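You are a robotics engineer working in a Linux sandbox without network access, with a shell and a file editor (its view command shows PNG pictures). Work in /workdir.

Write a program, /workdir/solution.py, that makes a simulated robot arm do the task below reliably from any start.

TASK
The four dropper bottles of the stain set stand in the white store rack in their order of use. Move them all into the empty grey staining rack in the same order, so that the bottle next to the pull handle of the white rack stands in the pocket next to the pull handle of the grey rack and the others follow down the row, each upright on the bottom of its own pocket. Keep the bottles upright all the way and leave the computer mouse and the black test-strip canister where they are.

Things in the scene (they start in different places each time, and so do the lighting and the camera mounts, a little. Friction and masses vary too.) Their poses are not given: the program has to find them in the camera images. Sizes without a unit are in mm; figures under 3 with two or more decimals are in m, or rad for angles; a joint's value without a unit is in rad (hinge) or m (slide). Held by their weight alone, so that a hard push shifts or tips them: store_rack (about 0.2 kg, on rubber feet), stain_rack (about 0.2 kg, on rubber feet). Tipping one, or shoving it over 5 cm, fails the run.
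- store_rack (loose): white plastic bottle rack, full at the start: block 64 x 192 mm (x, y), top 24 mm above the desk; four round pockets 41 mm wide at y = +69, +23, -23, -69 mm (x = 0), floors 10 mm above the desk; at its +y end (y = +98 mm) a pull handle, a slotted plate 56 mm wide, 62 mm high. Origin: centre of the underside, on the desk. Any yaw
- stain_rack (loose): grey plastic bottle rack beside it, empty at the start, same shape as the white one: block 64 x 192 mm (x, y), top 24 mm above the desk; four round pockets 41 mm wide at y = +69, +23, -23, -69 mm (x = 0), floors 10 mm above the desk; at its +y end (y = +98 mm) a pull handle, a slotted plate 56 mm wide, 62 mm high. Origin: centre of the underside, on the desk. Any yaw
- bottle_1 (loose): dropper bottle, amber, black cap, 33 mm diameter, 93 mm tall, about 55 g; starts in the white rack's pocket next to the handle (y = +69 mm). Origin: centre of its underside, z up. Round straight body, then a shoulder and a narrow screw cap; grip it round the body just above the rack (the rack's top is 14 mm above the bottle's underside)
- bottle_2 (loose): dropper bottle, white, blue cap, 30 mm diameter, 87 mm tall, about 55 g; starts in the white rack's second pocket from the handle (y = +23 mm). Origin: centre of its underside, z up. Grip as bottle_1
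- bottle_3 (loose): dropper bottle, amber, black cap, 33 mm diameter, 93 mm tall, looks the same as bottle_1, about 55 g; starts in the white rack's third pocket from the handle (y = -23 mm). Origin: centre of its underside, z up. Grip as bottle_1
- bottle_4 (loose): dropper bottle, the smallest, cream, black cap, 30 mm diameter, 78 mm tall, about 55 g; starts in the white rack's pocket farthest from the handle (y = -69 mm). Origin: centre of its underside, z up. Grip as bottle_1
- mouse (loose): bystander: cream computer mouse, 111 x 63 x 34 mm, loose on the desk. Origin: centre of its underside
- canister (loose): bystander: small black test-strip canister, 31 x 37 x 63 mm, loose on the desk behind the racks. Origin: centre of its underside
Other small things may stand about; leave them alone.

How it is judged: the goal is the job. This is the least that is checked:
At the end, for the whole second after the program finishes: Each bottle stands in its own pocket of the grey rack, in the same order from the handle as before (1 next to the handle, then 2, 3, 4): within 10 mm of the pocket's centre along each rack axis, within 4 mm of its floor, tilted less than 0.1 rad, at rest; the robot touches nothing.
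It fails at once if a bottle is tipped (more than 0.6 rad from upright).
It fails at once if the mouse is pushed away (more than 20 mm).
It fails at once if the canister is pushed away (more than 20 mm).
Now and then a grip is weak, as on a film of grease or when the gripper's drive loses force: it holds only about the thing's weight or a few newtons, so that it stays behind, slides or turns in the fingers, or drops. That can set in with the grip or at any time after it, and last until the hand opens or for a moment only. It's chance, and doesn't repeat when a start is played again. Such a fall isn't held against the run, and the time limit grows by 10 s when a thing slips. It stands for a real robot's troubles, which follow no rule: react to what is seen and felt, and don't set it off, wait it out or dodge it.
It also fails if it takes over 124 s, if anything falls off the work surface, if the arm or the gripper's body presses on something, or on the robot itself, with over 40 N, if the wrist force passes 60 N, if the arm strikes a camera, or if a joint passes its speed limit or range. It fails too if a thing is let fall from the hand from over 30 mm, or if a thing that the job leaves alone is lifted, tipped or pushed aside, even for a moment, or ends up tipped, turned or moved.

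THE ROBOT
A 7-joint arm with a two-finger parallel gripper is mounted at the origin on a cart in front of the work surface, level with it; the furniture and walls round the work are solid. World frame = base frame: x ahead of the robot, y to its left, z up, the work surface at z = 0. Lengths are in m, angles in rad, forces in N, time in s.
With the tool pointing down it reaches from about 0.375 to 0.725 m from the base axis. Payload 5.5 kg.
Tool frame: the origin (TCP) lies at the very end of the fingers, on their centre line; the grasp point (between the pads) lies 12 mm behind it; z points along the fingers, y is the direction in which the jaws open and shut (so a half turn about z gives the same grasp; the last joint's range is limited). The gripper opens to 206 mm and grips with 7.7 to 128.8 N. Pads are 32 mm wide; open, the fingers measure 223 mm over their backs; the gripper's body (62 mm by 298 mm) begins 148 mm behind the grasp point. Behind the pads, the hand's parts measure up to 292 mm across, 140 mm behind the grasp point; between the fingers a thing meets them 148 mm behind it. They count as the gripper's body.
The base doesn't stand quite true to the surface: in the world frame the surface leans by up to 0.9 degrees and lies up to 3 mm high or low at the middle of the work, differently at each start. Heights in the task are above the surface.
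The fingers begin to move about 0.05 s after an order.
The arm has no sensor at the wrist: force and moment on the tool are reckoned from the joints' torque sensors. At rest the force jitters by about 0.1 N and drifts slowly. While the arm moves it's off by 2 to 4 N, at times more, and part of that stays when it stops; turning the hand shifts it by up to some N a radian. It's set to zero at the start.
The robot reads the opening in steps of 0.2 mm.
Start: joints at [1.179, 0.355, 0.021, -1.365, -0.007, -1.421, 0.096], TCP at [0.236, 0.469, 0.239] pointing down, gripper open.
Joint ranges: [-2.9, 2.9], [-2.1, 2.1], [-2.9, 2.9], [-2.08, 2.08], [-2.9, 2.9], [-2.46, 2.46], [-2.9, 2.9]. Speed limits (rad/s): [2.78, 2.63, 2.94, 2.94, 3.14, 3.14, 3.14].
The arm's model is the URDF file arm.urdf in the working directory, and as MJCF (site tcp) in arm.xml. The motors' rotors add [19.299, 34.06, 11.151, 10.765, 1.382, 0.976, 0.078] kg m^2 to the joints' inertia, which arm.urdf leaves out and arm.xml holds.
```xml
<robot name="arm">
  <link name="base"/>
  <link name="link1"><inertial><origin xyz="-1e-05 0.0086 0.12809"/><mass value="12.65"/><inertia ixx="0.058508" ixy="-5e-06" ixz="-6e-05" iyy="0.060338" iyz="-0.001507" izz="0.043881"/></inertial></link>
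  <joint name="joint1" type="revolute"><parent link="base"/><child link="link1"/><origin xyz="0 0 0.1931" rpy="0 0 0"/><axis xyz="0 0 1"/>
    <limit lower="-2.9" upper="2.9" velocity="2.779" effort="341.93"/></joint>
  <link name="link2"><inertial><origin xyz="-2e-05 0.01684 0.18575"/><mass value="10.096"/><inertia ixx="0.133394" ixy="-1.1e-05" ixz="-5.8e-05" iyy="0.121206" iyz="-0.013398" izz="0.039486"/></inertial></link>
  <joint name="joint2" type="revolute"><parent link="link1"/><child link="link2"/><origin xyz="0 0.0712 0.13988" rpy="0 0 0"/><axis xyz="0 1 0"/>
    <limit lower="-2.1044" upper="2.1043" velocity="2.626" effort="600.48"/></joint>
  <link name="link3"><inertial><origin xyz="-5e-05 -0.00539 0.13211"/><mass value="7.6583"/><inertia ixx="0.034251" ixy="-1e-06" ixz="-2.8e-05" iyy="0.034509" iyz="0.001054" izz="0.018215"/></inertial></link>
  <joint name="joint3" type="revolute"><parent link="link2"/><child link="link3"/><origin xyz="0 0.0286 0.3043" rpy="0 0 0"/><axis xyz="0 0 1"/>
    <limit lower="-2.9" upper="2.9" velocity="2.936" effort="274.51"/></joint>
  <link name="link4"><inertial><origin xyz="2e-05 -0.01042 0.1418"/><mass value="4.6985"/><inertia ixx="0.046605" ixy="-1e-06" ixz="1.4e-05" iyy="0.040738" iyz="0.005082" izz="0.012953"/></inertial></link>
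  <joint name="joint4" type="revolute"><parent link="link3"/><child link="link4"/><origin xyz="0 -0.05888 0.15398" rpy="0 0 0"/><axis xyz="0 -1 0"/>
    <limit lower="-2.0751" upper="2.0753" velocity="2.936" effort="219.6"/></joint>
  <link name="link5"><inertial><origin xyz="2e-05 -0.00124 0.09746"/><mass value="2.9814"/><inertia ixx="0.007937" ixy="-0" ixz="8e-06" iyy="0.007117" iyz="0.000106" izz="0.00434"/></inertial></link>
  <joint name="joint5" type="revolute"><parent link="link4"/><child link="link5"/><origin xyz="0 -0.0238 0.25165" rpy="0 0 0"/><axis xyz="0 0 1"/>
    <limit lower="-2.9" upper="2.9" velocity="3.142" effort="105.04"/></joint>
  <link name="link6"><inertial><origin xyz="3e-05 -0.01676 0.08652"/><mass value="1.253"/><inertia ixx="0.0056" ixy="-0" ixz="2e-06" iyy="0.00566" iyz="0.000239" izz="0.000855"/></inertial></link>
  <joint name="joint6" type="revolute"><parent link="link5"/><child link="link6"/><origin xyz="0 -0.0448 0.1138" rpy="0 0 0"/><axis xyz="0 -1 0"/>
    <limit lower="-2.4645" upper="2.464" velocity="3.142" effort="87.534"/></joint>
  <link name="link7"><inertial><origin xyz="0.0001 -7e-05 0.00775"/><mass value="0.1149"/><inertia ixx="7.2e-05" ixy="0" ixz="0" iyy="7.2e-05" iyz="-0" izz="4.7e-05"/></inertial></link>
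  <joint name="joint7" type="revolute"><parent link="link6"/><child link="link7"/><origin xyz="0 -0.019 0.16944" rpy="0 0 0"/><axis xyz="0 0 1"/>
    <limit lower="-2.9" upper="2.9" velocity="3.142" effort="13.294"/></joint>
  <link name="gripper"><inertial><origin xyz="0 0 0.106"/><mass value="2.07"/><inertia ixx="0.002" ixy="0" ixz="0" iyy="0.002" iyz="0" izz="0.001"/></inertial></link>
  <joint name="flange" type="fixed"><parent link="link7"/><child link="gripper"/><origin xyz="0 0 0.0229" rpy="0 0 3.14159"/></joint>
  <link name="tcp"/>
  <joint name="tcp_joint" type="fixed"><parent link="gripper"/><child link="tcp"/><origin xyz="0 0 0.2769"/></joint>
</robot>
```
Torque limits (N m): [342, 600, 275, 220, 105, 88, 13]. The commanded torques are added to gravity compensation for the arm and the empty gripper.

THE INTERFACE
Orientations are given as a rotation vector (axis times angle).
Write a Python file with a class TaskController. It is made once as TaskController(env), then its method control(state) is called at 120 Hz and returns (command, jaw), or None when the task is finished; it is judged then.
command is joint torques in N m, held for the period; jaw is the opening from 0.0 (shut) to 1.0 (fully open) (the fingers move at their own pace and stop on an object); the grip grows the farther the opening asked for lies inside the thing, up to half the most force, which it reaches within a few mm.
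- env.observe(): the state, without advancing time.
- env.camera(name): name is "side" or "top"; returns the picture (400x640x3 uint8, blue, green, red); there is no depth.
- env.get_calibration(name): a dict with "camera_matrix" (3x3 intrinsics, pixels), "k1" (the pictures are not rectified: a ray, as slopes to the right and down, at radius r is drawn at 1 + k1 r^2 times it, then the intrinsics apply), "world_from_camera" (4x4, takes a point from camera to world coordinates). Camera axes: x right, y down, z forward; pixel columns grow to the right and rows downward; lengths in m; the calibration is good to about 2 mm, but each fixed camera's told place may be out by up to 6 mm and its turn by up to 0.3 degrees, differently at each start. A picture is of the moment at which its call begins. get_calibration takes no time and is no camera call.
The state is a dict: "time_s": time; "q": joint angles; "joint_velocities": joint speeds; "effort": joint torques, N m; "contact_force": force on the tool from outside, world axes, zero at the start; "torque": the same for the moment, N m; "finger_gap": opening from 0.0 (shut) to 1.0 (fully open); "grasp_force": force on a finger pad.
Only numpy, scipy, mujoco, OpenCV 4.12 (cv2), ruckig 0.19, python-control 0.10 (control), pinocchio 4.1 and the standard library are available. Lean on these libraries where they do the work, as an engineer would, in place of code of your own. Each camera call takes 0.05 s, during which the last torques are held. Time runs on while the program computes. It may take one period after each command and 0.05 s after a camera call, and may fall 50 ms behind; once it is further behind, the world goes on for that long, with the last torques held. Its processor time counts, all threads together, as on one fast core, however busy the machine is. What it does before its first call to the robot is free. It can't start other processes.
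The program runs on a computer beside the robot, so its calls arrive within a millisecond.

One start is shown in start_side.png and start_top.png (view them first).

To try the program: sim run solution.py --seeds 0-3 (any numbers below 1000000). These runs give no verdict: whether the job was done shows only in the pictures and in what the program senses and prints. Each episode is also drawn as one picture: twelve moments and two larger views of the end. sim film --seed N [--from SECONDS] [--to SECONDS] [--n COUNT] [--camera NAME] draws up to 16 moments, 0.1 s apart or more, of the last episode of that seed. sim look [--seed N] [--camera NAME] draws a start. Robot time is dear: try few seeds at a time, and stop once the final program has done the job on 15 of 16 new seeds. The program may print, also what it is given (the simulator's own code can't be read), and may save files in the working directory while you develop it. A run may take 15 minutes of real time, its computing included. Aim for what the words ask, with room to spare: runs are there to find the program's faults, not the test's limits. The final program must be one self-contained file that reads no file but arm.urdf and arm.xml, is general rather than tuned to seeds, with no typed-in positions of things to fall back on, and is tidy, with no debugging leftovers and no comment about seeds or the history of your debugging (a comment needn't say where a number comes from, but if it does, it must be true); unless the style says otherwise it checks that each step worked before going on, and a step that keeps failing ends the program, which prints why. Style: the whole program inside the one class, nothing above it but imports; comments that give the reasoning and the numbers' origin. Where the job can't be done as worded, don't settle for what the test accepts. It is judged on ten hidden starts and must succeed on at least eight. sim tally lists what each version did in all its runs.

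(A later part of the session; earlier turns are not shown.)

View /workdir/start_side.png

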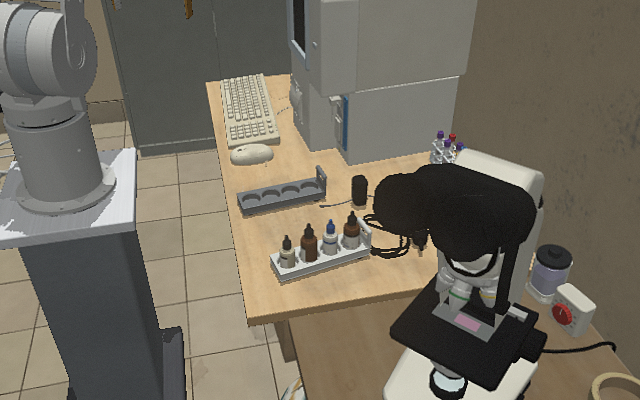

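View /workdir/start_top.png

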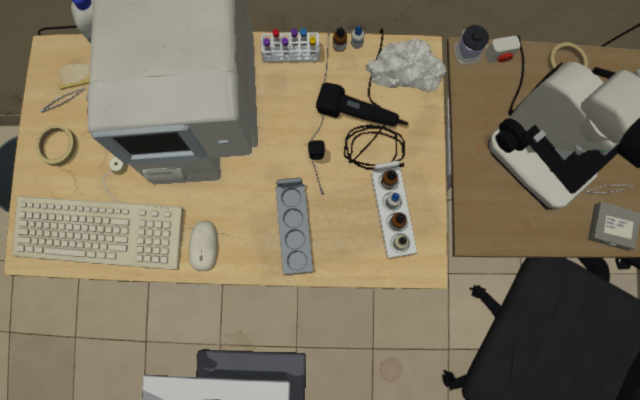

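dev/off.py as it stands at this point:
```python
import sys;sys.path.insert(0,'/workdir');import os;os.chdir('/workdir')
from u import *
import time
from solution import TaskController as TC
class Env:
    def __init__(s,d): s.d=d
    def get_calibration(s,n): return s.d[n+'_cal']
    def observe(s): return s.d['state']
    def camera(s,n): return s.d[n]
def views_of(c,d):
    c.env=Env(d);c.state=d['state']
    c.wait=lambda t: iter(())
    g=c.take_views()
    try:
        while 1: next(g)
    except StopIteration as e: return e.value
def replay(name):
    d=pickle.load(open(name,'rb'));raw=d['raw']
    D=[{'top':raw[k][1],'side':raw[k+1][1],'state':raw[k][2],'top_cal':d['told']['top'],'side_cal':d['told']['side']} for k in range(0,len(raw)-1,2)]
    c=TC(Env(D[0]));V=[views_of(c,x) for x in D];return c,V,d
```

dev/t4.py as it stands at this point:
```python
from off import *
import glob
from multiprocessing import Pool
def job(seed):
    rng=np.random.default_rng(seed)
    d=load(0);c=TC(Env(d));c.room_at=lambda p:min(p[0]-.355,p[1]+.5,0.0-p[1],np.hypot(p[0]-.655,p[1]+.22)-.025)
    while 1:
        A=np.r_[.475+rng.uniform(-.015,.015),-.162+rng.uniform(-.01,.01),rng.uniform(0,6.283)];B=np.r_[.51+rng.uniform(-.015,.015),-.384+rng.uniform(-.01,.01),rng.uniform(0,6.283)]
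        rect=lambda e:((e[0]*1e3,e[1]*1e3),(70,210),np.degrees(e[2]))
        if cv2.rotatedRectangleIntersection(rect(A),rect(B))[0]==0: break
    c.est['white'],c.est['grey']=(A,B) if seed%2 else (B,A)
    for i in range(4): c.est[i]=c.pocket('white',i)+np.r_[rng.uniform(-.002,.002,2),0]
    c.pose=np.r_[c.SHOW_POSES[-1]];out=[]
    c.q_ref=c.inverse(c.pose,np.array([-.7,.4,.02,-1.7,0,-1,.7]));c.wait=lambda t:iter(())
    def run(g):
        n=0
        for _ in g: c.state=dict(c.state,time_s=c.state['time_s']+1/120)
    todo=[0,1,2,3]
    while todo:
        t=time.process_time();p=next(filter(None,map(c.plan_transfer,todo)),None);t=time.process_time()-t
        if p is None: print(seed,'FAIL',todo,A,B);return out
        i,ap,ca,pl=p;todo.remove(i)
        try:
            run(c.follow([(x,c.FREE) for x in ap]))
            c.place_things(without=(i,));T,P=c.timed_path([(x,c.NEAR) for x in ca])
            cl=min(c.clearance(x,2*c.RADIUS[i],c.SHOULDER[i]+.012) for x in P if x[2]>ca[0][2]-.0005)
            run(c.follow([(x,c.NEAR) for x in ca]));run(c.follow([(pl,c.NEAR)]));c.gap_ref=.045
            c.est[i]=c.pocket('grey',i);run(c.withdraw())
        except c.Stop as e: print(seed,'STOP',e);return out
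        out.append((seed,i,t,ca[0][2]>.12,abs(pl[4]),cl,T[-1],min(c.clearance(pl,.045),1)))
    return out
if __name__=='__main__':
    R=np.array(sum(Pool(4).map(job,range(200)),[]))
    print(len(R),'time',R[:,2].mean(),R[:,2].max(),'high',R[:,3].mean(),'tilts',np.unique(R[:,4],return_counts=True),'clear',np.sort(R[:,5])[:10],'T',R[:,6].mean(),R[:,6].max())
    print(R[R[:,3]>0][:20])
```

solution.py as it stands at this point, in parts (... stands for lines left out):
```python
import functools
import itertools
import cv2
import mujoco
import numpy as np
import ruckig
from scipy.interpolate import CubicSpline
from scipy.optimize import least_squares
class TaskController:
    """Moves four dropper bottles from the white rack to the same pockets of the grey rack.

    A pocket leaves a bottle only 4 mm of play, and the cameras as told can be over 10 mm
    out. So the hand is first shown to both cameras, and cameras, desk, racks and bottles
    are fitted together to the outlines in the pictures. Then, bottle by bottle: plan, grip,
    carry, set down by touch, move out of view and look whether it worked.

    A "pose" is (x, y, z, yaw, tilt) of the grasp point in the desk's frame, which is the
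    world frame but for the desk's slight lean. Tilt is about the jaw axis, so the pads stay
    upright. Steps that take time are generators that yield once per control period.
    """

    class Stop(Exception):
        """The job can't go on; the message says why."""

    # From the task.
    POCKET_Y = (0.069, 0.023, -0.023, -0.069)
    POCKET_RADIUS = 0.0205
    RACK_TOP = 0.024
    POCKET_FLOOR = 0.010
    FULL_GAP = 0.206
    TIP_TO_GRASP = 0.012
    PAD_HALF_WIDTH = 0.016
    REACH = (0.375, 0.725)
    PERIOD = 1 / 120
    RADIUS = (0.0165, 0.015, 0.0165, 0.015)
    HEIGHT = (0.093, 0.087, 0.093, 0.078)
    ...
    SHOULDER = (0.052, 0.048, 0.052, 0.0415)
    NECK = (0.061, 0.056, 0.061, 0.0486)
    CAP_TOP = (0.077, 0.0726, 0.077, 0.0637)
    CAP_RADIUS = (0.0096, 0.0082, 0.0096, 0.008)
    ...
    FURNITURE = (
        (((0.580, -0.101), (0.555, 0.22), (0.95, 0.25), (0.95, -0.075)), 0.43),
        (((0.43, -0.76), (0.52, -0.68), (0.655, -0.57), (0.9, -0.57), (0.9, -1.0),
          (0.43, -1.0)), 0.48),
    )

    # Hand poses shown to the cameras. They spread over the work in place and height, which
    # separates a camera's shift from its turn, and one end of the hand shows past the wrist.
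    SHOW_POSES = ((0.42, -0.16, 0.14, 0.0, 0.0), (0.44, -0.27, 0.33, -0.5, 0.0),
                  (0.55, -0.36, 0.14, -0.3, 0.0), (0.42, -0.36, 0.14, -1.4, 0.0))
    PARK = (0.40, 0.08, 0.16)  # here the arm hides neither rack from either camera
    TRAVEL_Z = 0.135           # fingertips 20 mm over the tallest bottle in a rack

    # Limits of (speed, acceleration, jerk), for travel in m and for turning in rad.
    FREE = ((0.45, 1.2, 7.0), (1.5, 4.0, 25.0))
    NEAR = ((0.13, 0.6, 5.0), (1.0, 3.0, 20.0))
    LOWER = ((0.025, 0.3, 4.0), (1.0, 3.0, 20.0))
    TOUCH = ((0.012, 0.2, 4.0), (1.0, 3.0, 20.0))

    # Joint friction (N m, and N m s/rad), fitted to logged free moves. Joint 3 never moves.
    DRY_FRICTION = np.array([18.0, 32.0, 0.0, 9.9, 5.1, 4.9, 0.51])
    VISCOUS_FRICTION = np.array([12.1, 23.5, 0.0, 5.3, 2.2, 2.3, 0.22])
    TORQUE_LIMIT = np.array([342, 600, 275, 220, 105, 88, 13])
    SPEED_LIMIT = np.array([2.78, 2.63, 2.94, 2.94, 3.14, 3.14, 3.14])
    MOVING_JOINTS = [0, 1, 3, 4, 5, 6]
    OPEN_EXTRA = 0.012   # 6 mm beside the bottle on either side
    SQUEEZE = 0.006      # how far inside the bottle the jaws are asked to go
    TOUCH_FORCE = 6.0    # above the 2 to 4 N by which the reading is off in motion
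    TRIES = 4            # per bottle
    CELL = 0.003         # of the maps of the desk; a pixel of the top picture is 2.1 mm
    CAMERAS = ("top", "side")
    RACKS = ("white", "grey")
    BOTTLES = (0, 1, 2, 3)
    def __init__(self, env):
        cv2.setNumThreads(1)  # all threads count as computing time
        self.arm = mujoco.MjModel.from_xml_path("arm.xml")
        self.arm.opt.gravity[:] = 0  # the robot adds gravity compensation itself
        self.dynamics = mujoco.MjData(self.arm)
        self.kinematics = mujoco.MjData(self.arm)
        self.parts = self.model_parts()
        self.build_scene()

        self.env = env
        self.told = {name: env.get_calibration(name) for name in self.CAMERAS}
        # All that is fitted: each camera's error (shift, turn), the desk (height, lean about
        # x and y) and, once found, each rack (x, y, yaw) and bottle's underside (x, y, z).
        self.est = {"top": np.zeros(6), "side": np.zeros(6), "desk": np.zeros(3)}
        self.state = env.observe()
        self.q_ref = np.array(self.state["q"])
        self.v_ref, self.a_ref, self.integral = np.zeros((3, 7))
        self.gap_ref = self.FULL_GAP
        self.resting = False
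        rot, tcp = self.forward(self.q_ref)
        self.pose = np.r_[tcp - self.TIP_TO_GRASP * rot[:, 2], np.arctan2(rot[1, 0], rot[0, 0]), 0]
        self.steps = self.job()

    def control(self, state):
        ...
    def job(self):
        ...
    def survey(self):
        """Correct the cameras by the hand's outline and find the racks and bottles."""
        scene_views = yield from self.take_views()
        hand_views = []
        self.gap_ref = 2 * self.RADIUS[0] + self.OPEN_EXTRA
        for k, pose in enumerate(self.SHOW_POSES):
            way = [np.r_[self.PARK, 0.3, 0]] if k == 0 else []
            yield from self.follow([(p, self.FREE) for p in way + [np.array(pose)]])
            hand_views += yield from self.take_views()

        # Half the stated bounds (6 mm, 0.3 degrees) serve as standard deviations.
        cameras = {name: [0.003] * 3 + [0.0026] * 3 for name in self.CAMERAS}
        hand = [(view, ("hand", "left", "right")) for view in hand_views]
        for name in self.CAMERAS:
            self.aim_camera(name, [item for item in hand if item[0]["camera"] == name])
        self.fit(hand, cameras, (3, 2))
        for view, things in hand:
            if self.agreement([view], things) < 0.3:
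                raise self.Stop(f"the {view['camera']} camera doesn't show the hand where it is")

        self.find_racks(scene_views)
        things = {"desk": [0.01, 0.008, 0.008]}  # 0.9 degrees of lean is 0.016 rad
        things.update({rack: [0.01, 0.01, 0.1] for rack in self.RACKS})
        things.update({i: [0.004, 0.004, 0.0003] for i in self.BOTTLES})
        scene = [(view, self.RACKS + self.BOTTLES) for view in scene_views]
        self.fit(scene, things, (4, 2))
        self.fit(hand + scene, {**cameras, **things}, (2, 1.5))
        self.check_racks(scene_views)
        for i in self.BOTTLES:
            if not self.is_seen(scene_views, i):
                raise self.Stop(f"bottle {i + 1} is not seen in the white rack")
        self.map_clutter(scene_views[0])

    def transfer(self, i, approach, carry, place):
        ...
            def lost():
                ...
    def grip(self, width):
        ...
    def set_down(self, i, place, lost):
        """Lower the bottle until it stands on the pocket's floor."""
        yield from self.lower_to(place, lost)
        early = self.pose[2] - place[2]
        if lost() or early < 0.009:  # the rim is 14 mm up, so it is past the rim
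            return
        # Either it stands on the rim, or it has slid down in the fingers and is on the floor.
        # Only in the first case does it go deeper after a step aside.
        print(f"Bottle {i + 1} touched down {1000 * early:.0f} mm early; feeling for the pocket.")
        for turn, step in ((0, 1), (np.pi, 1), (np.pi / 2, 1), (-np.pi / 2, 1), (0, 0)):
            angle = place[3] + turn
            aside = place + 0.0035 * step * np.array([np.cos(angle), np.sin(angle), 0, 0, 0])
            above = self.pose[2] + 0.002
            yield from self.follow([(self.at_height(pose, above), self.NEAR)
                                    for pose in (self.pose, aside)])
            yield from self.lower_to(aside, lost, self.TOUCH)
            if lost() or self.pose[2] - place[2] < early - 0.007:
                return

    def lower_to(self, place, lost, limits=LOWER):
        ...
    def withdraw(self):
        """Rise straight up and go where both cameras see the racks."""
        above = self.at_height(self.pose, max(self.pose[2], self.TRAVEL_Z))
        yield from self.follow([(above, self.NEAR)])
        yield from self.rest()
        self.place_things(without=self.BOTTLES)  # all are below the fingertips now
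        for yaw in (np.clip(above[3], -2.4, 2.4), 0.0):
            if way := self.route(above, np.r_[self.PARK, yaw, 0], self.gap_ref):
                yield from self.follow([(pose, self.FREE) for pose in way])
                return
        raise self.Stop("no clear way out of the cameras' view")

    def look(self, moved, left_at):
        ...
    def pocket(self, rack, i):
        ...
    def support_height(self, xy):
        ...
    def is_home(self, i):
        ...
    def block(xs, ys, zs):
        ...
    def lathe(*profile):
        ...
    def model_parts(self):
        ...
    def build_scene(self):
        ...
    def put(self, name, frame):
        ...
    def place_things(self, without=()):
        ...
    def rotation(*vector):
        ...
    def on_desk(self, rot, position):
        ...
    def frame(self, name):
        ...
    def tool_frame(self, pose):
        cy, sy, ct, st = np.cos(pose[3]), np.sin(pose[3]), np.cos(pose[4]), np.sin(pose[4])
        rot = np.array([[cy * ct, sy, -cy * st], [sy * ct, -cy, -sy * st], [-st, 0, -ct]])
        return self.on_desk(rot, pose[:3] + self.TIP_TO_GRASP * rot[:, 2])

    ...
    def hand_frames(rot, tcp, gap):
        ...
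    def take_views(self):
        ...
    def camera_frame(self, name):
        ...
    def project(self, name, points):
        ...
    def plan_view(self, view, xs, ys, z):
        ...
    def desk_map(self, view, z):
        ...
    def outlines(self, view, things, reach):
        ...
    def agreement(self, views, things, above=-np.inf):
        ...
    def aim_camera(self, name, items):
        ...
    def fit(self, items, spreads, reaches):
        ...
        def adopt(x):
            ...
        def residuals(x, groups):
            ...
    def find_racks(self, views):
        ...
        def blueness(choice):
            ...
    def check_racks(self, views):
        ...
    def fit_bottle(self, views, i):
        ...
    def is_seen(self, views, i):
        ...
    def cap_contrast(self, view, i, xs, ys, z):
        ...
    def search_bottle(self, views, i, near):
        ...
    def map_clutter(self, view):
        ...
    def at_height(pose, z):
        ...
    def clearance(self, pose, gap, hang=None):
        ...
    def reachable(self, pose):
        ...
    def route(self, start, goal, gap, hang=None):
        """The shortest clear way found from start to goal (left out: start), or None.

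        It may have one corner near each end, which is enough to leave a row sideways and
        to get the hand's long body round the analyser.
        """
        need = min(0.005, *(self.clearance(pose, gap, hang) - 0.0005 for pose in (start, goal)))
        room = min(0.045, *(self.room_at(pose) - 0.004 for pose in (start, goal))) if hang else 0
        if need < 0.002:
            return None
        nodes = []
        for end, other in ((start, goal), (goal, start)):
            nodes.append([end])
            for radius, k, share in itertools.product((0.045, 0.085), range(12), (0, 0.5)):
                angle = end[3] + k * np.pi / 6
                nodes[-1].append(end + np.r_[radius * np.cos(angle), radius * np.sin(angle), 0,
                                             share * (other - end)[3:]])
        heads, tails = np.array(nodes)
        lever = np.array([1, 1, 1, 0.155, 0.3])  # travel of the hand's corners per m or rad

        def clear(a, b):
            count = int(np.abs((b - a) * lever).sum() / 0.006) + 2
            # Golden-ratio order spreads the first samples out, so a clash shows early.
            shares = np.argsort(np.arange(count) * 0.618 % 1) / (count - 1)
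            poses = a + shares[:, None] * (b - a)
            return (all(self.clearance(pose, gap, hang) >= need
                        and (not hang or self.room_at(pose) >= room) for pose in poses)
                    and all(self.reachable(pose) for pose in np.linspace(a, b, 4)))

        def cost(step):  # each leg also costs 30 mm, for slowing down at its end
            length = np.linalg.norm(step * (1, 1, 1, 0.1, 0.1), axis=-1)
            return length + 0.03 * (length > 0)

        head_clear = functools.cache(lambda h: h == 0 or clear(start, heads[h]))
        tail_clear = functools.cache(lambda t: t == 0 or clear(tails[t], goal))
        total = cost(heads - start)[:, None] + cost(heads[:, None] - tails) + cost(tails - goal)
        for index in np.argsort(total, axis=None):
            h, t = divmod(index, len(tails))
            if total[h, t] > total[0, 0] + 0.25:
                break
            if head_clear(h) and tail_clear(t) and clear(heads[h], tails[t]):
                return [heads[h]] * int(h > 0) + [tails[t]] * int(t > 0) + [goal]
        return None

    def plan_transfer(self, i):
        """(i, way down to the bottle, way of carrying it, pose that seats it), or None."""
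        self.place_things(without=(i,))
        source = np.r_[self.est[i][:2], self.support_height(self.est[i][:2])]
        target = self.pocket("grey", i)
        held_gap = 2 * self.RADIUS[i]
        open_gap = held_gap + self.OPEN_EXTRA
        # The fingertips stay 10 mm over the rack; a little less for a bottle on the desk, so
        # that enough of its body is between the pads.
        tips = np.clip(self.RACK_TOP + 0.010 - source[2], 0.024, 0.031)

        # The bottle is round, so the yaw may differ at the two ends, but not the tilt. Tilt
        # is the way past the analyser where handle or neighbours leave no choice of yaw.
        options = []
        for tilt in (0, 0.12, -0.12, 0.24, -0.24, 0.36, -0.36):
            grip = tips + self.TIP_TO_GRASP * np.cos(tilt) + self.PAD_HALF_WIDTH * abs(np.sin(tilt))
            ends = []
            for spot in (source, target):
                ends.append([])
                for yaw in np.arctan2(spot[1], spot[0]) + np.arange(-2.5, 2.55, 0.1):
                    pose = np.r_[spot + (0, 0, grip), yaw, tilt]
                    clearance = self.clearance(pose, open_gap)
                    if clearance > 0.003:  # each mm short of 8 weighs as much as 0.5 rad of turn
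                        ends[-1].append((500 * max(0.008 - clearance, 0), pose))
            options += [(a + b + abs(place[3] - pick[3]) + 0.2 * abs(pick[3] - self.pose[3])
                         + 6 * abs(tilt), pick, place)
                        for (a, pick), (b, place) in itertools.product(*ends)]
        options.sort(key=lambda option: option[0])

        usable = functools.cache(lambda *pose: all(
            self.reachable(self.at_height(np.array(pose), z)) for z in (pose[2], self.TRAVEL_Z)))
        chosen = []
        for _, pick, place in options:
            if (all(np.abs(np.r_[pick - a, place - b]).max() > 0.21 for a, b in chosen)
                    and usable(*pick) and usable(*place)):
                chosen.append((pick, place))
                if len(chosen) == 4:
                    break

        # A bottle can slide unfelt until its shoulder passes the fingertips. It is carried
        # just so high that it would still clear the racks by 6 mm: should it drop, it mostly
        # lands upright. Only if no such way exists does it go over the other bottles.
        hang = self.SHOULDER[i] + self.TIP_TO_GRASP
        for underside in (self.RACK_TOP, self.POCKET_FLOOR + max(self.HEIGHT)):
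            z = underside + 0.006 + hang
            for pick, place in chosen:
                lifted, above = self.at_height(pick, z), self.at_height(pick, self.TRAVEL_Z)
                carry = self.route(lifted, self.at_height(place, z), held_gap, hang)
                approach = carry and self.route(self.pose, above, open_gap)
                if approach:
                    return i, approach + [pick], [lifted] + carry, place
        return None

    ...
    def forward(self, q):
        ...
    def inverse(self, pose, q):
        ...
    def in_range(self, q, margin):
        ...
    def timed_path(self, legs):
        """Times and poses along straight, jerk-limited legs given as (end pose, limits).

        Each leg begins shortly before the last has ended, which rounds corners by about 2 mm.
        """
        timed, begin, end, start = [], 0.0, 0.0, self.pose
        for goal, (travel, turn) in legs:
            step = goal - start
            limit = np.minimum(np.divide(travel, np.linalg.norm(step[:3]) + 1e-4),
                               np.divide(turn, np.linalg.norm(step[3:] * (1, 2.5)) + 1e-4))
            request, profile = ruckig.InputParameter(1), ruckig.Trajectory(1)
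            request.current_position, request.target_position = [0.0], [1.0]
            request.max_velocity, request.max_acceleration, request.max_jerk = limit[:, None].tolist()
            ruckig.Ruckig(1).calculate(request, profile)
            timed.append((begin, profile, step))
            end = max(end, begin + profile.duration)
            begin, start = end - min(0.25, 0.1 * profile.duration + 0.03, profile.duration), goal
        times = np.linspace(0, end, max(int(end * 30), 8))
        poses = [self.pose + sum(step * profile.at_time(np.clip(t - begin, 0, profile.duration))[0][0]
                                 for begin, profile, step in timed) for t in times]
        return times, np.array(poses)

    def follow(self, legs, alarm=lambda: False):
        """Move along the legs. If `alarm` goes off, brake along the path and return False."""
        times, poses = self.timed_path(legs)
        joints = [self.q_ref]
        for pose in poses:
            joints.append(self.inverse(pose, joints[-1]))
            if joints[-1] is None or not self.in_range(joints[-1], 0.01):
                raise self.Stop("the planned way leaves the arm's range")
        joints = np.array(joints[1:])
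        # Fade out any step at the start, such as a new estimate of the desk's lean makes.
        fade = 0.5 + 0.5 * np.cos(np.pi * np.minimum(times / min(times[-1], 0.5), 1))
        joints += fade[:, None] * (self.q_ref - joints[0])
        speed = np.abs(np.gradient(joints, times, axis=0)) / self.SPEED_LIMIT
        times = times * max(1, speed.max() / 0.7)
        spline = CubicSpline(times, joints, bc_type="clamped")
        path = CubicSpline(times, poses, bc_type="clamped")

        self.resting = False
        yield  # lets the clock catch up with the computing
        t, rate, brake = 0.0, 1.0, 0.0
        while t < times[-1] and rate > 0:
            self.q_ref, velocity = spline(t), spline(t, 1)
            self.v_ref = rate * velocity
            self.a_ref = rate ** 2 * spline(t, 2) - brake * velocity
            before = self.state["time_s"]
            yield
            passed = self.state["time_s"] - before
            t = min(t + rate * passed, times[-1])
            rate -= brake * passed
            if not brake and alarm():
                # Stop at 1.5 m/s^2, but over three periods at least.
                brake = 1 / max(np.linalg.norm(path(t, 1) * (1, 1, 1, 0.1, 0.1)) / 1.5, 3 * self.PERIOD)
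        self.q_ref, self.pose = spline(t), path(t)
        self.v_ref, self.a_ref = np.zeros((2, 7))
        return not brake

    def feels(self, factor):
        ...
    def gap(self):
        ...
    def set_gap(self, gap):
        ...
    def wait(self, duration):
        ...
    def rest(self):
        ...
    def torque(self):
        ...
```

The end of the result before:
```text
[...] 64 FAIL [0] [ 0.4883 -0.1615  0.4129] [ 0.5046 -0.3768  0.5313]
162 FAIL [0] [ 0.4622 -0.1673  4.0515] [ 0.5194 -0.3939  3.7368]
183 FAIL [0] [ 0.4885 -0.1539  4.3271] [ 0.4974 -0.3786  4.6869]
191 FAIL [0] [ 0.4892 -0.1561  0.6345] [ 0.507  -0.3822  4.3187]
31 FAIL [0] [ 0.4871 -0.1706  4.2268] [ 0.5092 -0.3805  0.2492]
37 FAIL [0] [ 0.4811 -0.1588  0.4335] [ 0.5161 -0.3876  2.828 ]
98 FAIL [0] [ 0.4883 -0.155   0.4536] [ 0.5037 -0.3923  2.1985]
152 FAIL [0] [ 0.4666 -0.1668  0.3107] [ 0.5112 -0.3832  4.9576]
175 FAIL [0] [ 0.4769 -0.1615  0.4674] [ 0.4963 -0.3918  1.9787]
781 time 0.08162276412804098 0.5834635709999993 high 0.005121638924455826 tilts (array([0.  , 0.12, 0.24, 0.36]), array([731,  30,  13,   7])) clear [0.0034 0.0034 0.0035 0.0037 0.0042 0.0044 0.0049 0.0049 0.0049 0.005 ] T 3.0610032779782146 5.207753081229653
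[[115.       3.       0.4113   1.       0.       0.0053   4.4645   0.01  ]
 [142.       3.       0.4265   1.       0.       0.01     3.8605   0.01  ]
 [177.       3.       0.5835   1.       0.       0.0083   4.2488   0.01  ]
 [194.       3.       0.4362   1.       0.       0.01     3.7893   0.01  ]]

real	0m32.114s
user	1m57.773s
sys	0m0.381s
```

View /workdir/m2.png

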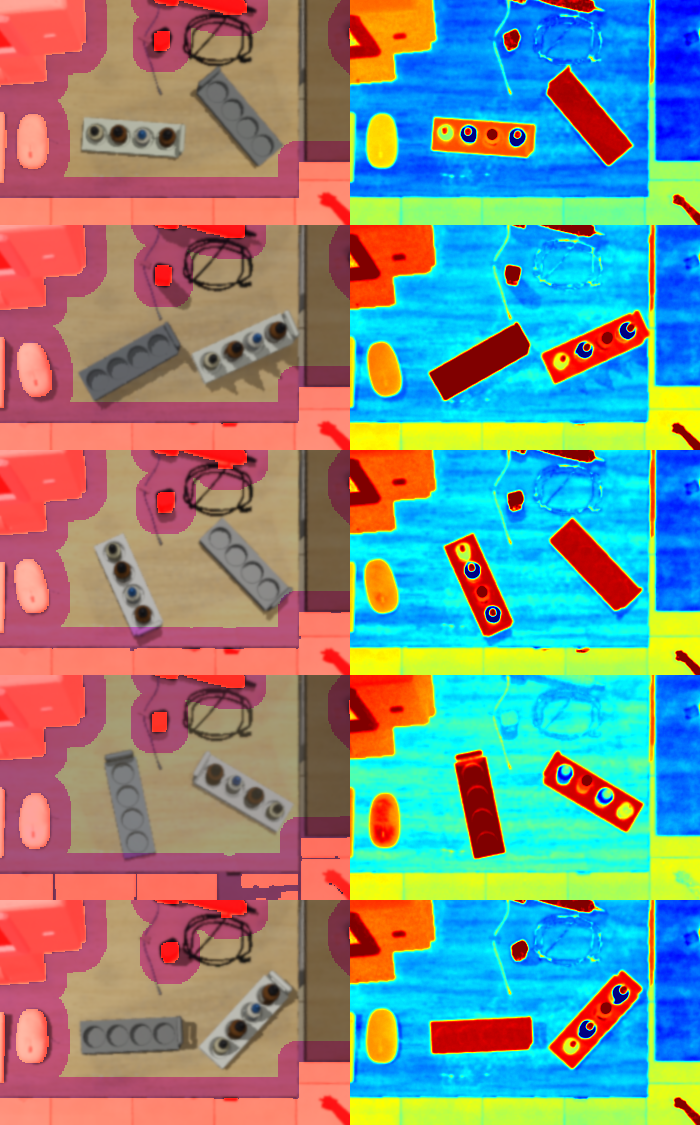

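```bash
cd /workdir; python3 - <<'E'
s=open('solution.py').read()
def rep(a,b):
    global s
    assert s.count(a)==1,(a,s.count(a)); s=s.replace(a,b)
rep('''    A "pose" is (x, y, z, yaw, tilt) of the grasp point in the desk's frame, which is the
    world frame but for the desk's slight lean. Tilt is about the jaw axis, so the pads stay
    upright. Steps that take time are generators that yield once per control period.
''','''    A "pose" is (x, y, z, yaw, tilt, shift) in the desk's frame, which is the world frame but
    for the desk's slight lean. x, y, z is the point where the pads meet a bottle's axis;
    tilt is about the jaw axis, so the pads stay upright; shift is how far the pads' middle
    lies beside the bottle's axis. Steps that take time are generators that yield once per
    control period.
''')
rep('''((0.42, -0.16, 0.14, 0.0, 0.0), (0.44, -0.27, 0.33, -0.5, 0.0),
                  (0.55, -0.36, 0.14, -0.3, 0.0), (0.42, -0.36, 0.14, -1.4, 0.0))''','''((0.42, -0.16, 0.14, 0.0, 0, 0), (0.44, -0.27, 0.33, -0.5, 0, 0),
                  (0.55, -0.36, 0.14, -0.3, 0, 0), (0.42, -0.36, 0.14, -1.4, 0, 0))''')
rep("        self.pose = np.r_[tcp - self.TIP_TO_GRASP * rot[:, 2], np.arctan2(rot[1, 0], rot[0, 0]), 0]\n",
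"        yaw = np.arctan2(rot[1, 0], rot[0, 0])\n        self.pose = np.r_[tcp - self.TIP_TO_GRASP * rot[:, 2], yaw, 0, 0]\n")
rep("np.r_[self.PARK, 0.3, 0]","np.r_[self.PARK, 0.3, 0, 0]")
rep("np.r_[self.PARK, yaw, 0]","np.r_[self.PARK, yaw, 0, 0]")
rep("place + 0.0035 * step * np.array([np.cos(angle), np.sin(angle), 0, 0, 0])","place + 0.0035 * step * np.r_[np.cos(angle), np.sin(angle), 0, 0, 0, 0]")
rep("        return self.on_desk(rot, pose[:3] + self.TIP_TO_GRASP * rot[:, 2])","        grasp = pose[:3] + (cy * pose[5], sy * pose[5], 0)\n        return self.on_desk(rot, grasp + self.TIP_TO_GRASP * rot[:, 2])")
rep("        lever = np.array([1, 1, 1, 0.155, 0.3])  # travel of the hand's corners per m or rad\n","")
rep("np.abs((b - a) * lever).sum()","np.abs((b - a) * self.LEVER).sum()")
rep("np.linalg.norm(step * (1, 1, 1, 0.1, 0.1), axis=-1)","np.linalg.norm(step * self.LEVER, axis=-1)")
rep("np.linalg.norm(step[3:] * (1, 2.5))","np.linalg.norm(step[3:5] * (1, 2.5))")
rep("                brake = 1 / max(np.linalg.norm(path(t, 1) * (1, 1, 1, 0.1, 0.1)) / 1.5, 3 * self.PERIOD)","                brake = 1 / max(np.linalg.norm(path(t, 1) * self.LEVER) / 1.5, 3 * self.PERIOD)")
rep("    TRAVEL_Z = 0.135           # fingertips 20 mm over the tallest bottle in a rack\n","    TRAVEL_Z = 0.135           # fingertips 20 mm over the tallest bottle in a rack\n    LEVER = np.array([1, 1, 1, 0.155, 0.3, 1])  # how far the hand's corners move per unit of pose\n")
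a=s.index("        # The bottle is round, so the yaw"); b=s.index("        usable = functools")
s=s[:a]+'''        # The bottle is round, so the yaw may differ at the two ends, but tilt and shift may
        # not. Those two are the way past the analyser where the handle or the neighbours
        # leave little choice of yaw. A shift of 9 mm keeps the bottle 7 mm inside the pads.
        # Costs are in rad of turning; each mm of clearance short of 8 counts as 0.5.
        options = []
        for tilt, shift in itertools.product((0, 0.12, -0.12, 0.24, -0.24, 0.36, -0.36),
                                             (0, 0.005, -0.005, 0.009, -0.009)):
            grip = (tips + self.TIP_TO_GRASP * np.cos(tilt)
                    + self.PAD_HALF_WIDTH * abs(np.sin(tilt)))
            ends = []
            for spot in (source, target):
                yaws = np.arctan2(spot[1], spot[0]) + np.arange(-2.8, 2.85, 0.1)
                poses = [np.r_[spot + (0, 0, grip), yaw, tilt, shift] for yaw in yaws]
                short = [0.008 - min(self.clearance(pose, open_gap), 0.008) for pose in poses]
                ends.append([(500 * s, pose) for s, pose in zip(short, poses) if s < 0.005])
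            options += [(a + b + abs(place[3] - pick[3]) + 0.2 * abs(pick[3] - self.pose[3])
                         + 6 * abs(tilt) + 150 * abs(shift), pick, place)
                        for (a, pick), (b, place) in itertools.product(*ends)]
        options.sort(key=lambda option: option[0])

'''+s[b:]
rep('''            if (all(np.abs(np.r_[pick - a, place - b]).max() > 0.21 for a, b in chosen)
                    and usable(*pick) and usable(*place)):''','''            if usable(*pick) and usable(*place) and all(
                    np.abs(np.r_[pick - a, place - b]).max() > 0.21 for a, b in chosen):''')
open('solution.py','w').write(s)
E
sed -i "s/tilt %.2f dyaw/tilt %.2f shift %.0f dyaw/; s/place\[4\],place\[3\]/place[4],place[5]*1e3,place[3]/" dev/wrap.txt
cd dev; sed -i 's/min(c.clearance(pl,.045),1)))/abs(pl[5]),abs(pl[3]-ca[0][3])))/; s/print(R\[R\[:,3\]>0\]\[:20\])/print(R[R[:,3]>0][:20],np.unique(R[:,7],return_counts=True),np.sort(R[:,8])[-10:])/; s/range(200)/range(400)/' t4.py;  time OPENBLAS_NUM_THREADS=1 python3 t4.py
```

```text
73 FAIL [3] [ 0.4748 -0.1659  1.6874] [ 0.5246 -0.3896  0.2011]
1599 time 0.2557774622101316 0.9344399280000033 high 0.008755472170106316 tilts (array([0.  , 0.12, 0.24, 0.36]), array([1516,   57,   19,    7])) clear [0.0038 0.004  0.004  0.0042 0.0046 0.0046 0.0049 0.0049 0.0049 0.0049] T 3.0620224632563278 6.70221707336215
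[[113.       0.       0.4399   1.       0.       0.01     3.1504   0.       0.847 ]
 [115.       3.       0.5954   1.       0.       0.0053   4.4645   0.       0.0368]
 [142.       3.       0.6108   1.       0.       0.01     3.8605   0.       0.0251]
 [177.       3.       0.7548   1.       0.       0.0083   4.2488   0.       0.0208]
 [194.       3.       0.5954   1.       0.       0.01     3.7893   0.       0.0191]
 [217.       0.       0.4585   1.       0.       0.01     2.7599   0.009    0.551 ]
 [260.       3.       0.6962   1.       0.       0.01     3.9302   0.       0.0119]
 [273.       0.       0.4577   1.       0.24     0.01     2.7366   0.009    0.516 ]
 [284.       0.       0.3724   1.       0.       0.01     3.1969   0.       0.0603]
 [327.       0.       0.524    1.       0.       0.01     2.3342   0.       0.0046]
 [327.       1.       0.9344   1.       0.       0.0098   2.8007   0.       0.0251]
 [327.       2.       0.9136   1.       0.       0.01     3.4483   0.       0.1433]
 [327.       3.       0.621    1.       0.       0.006    4.3146   0.       0.046 ]
 [329.       0.       0.5635   1.       0.       0.01     3.9622   0.       0.0368]] (array([0.   , 0.005, 0.009]), array([1457,   80,   62])) [2.5707 2.6026 2.7216 2.7426 2.8138 2.8552 2.8714 2.8805 3.0916 5.4033]

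real	2m10.769s
user	8m32.370s
sys	0m1.786s
```

```bash
cd /workdir/dev; cat > t5.py <<'E'
import t4,sys
from off import *
o=TC.route
def route(s,a,b,g,h=None):
    r=o(s,a,b,g,h)
    if r is None: print('no route',a,b,h,s.clearance(a,g,h),s.clearance(b,g,h),s.reachable(a),s.reachable(b),s.room_at(a),s.room_at(b))
    return r
TC.route=route
for k in (73,115,142,113,284,327): print(k);t4.job(k)
E
OPENBLAS_NUM_THREADS=1 python3 t5.py
```

```text
73
no route [ 0.4     0.08    0.16   -0.8617  0.      0.    ] [ 0.5431 -0.1569  0.135  -1.4813  0.      0.    ] None 0.01 0.01 True True -0.08000000000000003 0.1034295466170837
no route [ 0.4     0.08    0.16   -0.8617  0.      0.    ] [ 0.5431 -0.1569  0.135  -1.7813  0.      0.    ] None 0.01 0.01 True True -0.08000000000000003 0.1034295466170837
no route [ 0.4     0.08    0.16   -0.8617  0.      0.    ] [ 0.5431 -0.1569  0.135  -1.4813  0.      0.    ] None 0.01 0.01 True True -0.08000000000000003 0.1034295466170837
no route [ 0.4     0.08    0.16   -0.8617  0.      0.    ] [ 0.5431 -0.1569  0.135  -1.4813  0.      0.    ] None 0.01 0.01 True True -0.08000000000000003 0.1034295466170837
no route [ 0.4     0.08    0.16   -0.8617  0.      0.    ] [ 0.5431 -0.1569  0.135  -1.4813  0.      0.    ] None 0.01 0.01 True True -0.08000000000000003 0.1034295466170837
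no route [ 0.4     0.08    0.16   -0.8617  0.      0.    ] [ 0.5431 -0.1569  0.135  -1.7813  0.      0.    ] None 0.01 0.01 True True -0.08000000000000003 0.1034295466170837
no route [ 0.4     0.08    0.16   -0.8617  0.      0.    ] [ 0.5431 -0.1569  0.135  -1.4813  0.      0.    ] None 0.01 0.01 True True -0.08000000000000003 0.1034295466170837
no route [ 0.4     0.08    0.16   -0.8617  0.      0.    ] [ 0.5431 -0.1569  0.135  -1.4813  0.      0.    ] None 0.01 0.01 True True -0.08000000000000003 0.1034295466170837
73 FAIL [3] [ 0.4748 -0.1659  1.6874] [ 0.5246 -0.3896  0.2011]
115
no route [ 0.462  -0.095   0.0835 -0.5029  0.      0.    ] [ 0.5662 -0.4449  0.0835 -0.4661  0.      0.    ] 0.053500000000000006 0.0060000000313312285 0.006000000052354316 True True 0.0950438602232516 0.05507169114467381
no route [ 0.462  -0.095   0.0835 -0.2029  0.      0.    ] [ 0.5662 -0.4449  0.0835 -0.3661  0.      0.    ] 0.053500000000000006 0.0060000000313312285 0.006000000052354316 True True 0.0950438602232516 0.05507169114467381
no route [ 0.462  -0.095   0.0835 -0.5029  0.      0.    ] [ 0.5662 -0.4449  0.0835 -0.7661  0.      0.    ] 0.053500000000000006 0.0060000000313312285 0.006000000052354316 True True 0.0950438602232516 0.05507169114467381
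no route [ 0.462  -0.095   0.0835 -0.2029  0.      0.    ] [ 0.5662 -0.4449  0.0835 -0.6661  0.      0.    ] 0.053500000000000006 0.0060000000313312285 0.006000000052354316 True True 0.0950438602232516 0.05507169114467381
142
no route [ 0.4851 -0.4359  0.0835 -0.2321  0.      0.    ] [ 0.4054 -0.1285  0.0835 -0.207   0.      0.    ] 0.053500000000000006 0.0060000000530752605 0.006000000051401961 True True 0.06406298758600898 0.05040936115435907
no route [ 0.4851 -0.4359  0.0835 -0.5321  0.      0.    ] [ 0.4054 -0.1285  0.0835 -0.507   0.      0.    ] 0.053500000000000006 0.0060000000530752605 0.006000000051401961 True True 0.06406298758600898 0.05040936115435907
no route [ 0.4851 -0.4359  0.0835 -0.8321  0.      0.    ] [ 0.4054 -0.1285  0.0835 -0.807   0.      0.    ] 0.053500000000000006 0.0060000000530752605 0.006000000051401961 True True 0.06406298758600898 0.05040936115435907
no route [ 0.4851 -0.4359  0.0835 -1.1321  0.      0.    ] [ 0.4054 -0.1285  0.0835 -1.107   0.      0.    ] 0.053500000000000006 0.0060000000530752605 0.006000000051401961 True True 0.06406298758600898 0.05040936115435907
113
no route [ 0.4076 -0.1279  0.094  -0.7041  0.      0.    ] [ 0.5138 -0.3158  0.094  -1.5511  0.      0.    ] 0.064 0.0060000000311169225 0.006000000031287844 True True 0.05264780242768485 0.145618127908111
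no route [ 0.4076 -0.1279  0.094   2.3959  0.      0.    ] [ 0.5138 -0.3158  0.094   1.5489  0.      0.    ] 0.064 0.0060000000311169225 0.006000000031287844 True True 0.05264780242768485 0.145618127908111
no route [ 0.4076 -0.1279  0.094  -0.8041  0.      0.009 ] [ 0.5138 -0.3158  0.094  -1.2511  0.      0.009 ] 0.064 0.0060000000311169225 0.006000000031287844 True True 0.05264780242768485 0.145618127908111
no route [ 0.4076 -0.1279  0.094  -0.4041  0.      0.005 ] [ 0.5138 -0.3158  0.094  -1.3511  0.      0.005 ] 0.064 0.0060000000311169225 0.006000000031287844 True True 0.05264780242768485 0.145618127908111
284
no route [ 0.561  -0.4445  0.094  -0.9701  0.      0.    ] [ 0.521  -0.2263  0.094  -0.9098  0.      0.    ] 0.064 0.00600000003118132 0.006000000030907057 True True 0.05546273662783452 0.10916741898256782
no route [ 0.561  -0.4445  0.094   2.1299  0.      0.    ] [ 0.521  -0.2263  0.094   2.1902  0.      0.    ] 0.064 0.00600000003118132 0.006000000030907057 True True 0.05546273662783452 0.10916741898256782
no route [ 0.561  -0.4445  0.094  -1.1701  0.     -0.009 ] [ 0.521  -0.2263  0.094  -1.2098  0.     -0.009 ] 0.064 0.00600000003118132 0.006000000030907057 True True 0.05546273662783452 0.10916741898256782
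no route [ 0.561  -0.4445  0.094  -0.8701  0.     -0.009 ] [ 0.521  -0.2263  0.094  -1.2098  0.     -0.009 ] 0.064 0.00600000003118132 0.006000000030907057 True True 0.05546273662783452 0.10916741898256782
327
no route [ 0.5156 -0.2263  0.094  -1.0136  0.      0.    ] [ 0.4607 -0.3213  0.094  -1.009   0.      0.    ] 0.064 0.006000000031514961 0.006000000030962187 True True 0.11458923208110885 0.10573744193313989
no route [ 0.5156 -0.2263  0.094   2.0864  0.      0.    ] [ 0.4607 -0.3213  0.094   2.091   0.      0.    ] 0.064 0.006000000031514961 0.006000000030962187 True True 0.11458923208110885 0.10573744193313989
no route [ 0.5156 -0.2263  0.094  -1.0136  0.      0.    ] [ 0.4607 -0.3213  0.094   2.091   0.      0.    ] 0.064 0.006000000031514961 0.006000000030962187 True True 0.11458923208110885 0.10573744193313989
no route [ 0.5156 -0.2263  0.094  -1.0136  0.24    0.    ] [ 0.4607 -0.3213  0.094  -1.009   0.24    0.    ] 0.064 0.006000000031514961 0.006000000030962187 True True 0.11458923208110885 0.10573744193313989
no route [ 0.4908 -0.1856  0.09   -1.2615  0.      0.    ] [ 0.4864 -0.3595  0.09   -1.2364  0.      0.    ] 0.06 0.006000128857410705 0.006000041509091489 True True 0.13582034822586048 0.13143508941405002
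no route [ 0.4908 -0.1856  0.09   -1.2615  0.      0.    ] [ 0.4864 -0.3595  0.09   -0.9364  0.      0.    ] 0.06 0.006000128857410705 0.006000041509091489 True True 0.13582034822586048 0.13143508941405002
no route [ 0.4908 -0.1856  0.09    1.6385  0.      0.    ] [ 0.4864 -0.3595  0.09    1.6636  0.      0.    ] 0.06 0.006000128857410705 0.006000041509091489 True True 0.13582034822586048 0.13143508941405002
no route [ 0.4908 -0.1856  0.09   -1.2615  0.      0.    ] [ 0.4864 -0.3595  0.09   -0.6364  0.      0.    ] 0.06 0.006000128857410705 0.006000041509091489 True True 0.13582034822586048 0.13143508941405002
no route [ 0.4688 -0.1468  0.094  -1.6034  0.      0.    ] [ 0.5121 -0.3976  0.094  -1.4602  0.      0.    ] 0.064 0.00600003942507836 0.006000041509091489 True True 0.11383545678665968 0.10239344043942167
no route [ 0.4688 -0.1468  0.094  -0.5034  0.      0.    ] [ 0.5121 -0.3976  0.094  -0.4602  0.      0.    ] 0.064 0.00600003942507836 0.006000041509091489 True True 0.11383545678665968 0.10239344043942167
no route [ 0.4688 -0.1468  0.094  -1.6034  0.      0.    ] [ 0.5121 -0.3976  0.094  -1.1602  0.      0.    ] 0.064 0.00600003942507836 0.006000041509091489 True True 0.11383545678665968 0.10239344043942167
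no route [ 0.4688 -0.1468  0.094   1.5966  0.      0.    ] [ 0.5121 -0.3976  0.094   1.6398  0.      0.    ] 0.064 0.00600003942507836 0.006000041509091489 True True 0.11383545678665968 0.10239344043942167
no route [ 0.4456 -0.1067  0.0835 -0.635   0.      0.    ] [ 0.5378 -0.4358  0.0835 -0.6809  0.      0.    ] 0.053500000000000006 0.00600000005432809 0.006000000046793256 True True 0.0906038040309654 0.06424070903068929
no route [ 0.4456 -0.1067  0.0835 -0.335   0.      0.    ] [ 0.5378 -0.4358  0.0835 -0.4809  0.      0.    ] 0.053500000000000006 0.00600000005432809 0.006000000046793256 True True 0.0906038040309654 0.06424070903068929
no route [ 0.4456 -0.1067  0.0835 -1.835   0.      0.    ] [ 0.5378 -0.4358  0.0835 -1.4809  0.      0.    ] 0.053500000000000006 0.00600000005432809 0.006000000046793256 True True 0.0906038040309654 0.06424070903068929
no route [ 0.4456 -0.1067  0.0835 -0.635   0.      0.    ] [ 0.5378 -0.4358  0.0835 -0.9809  0.      0.    ] 0.053500000000000006 0.00600000005432809 0.006000000046793256 True True 0.0906038040309654 0.06424070903068929
```

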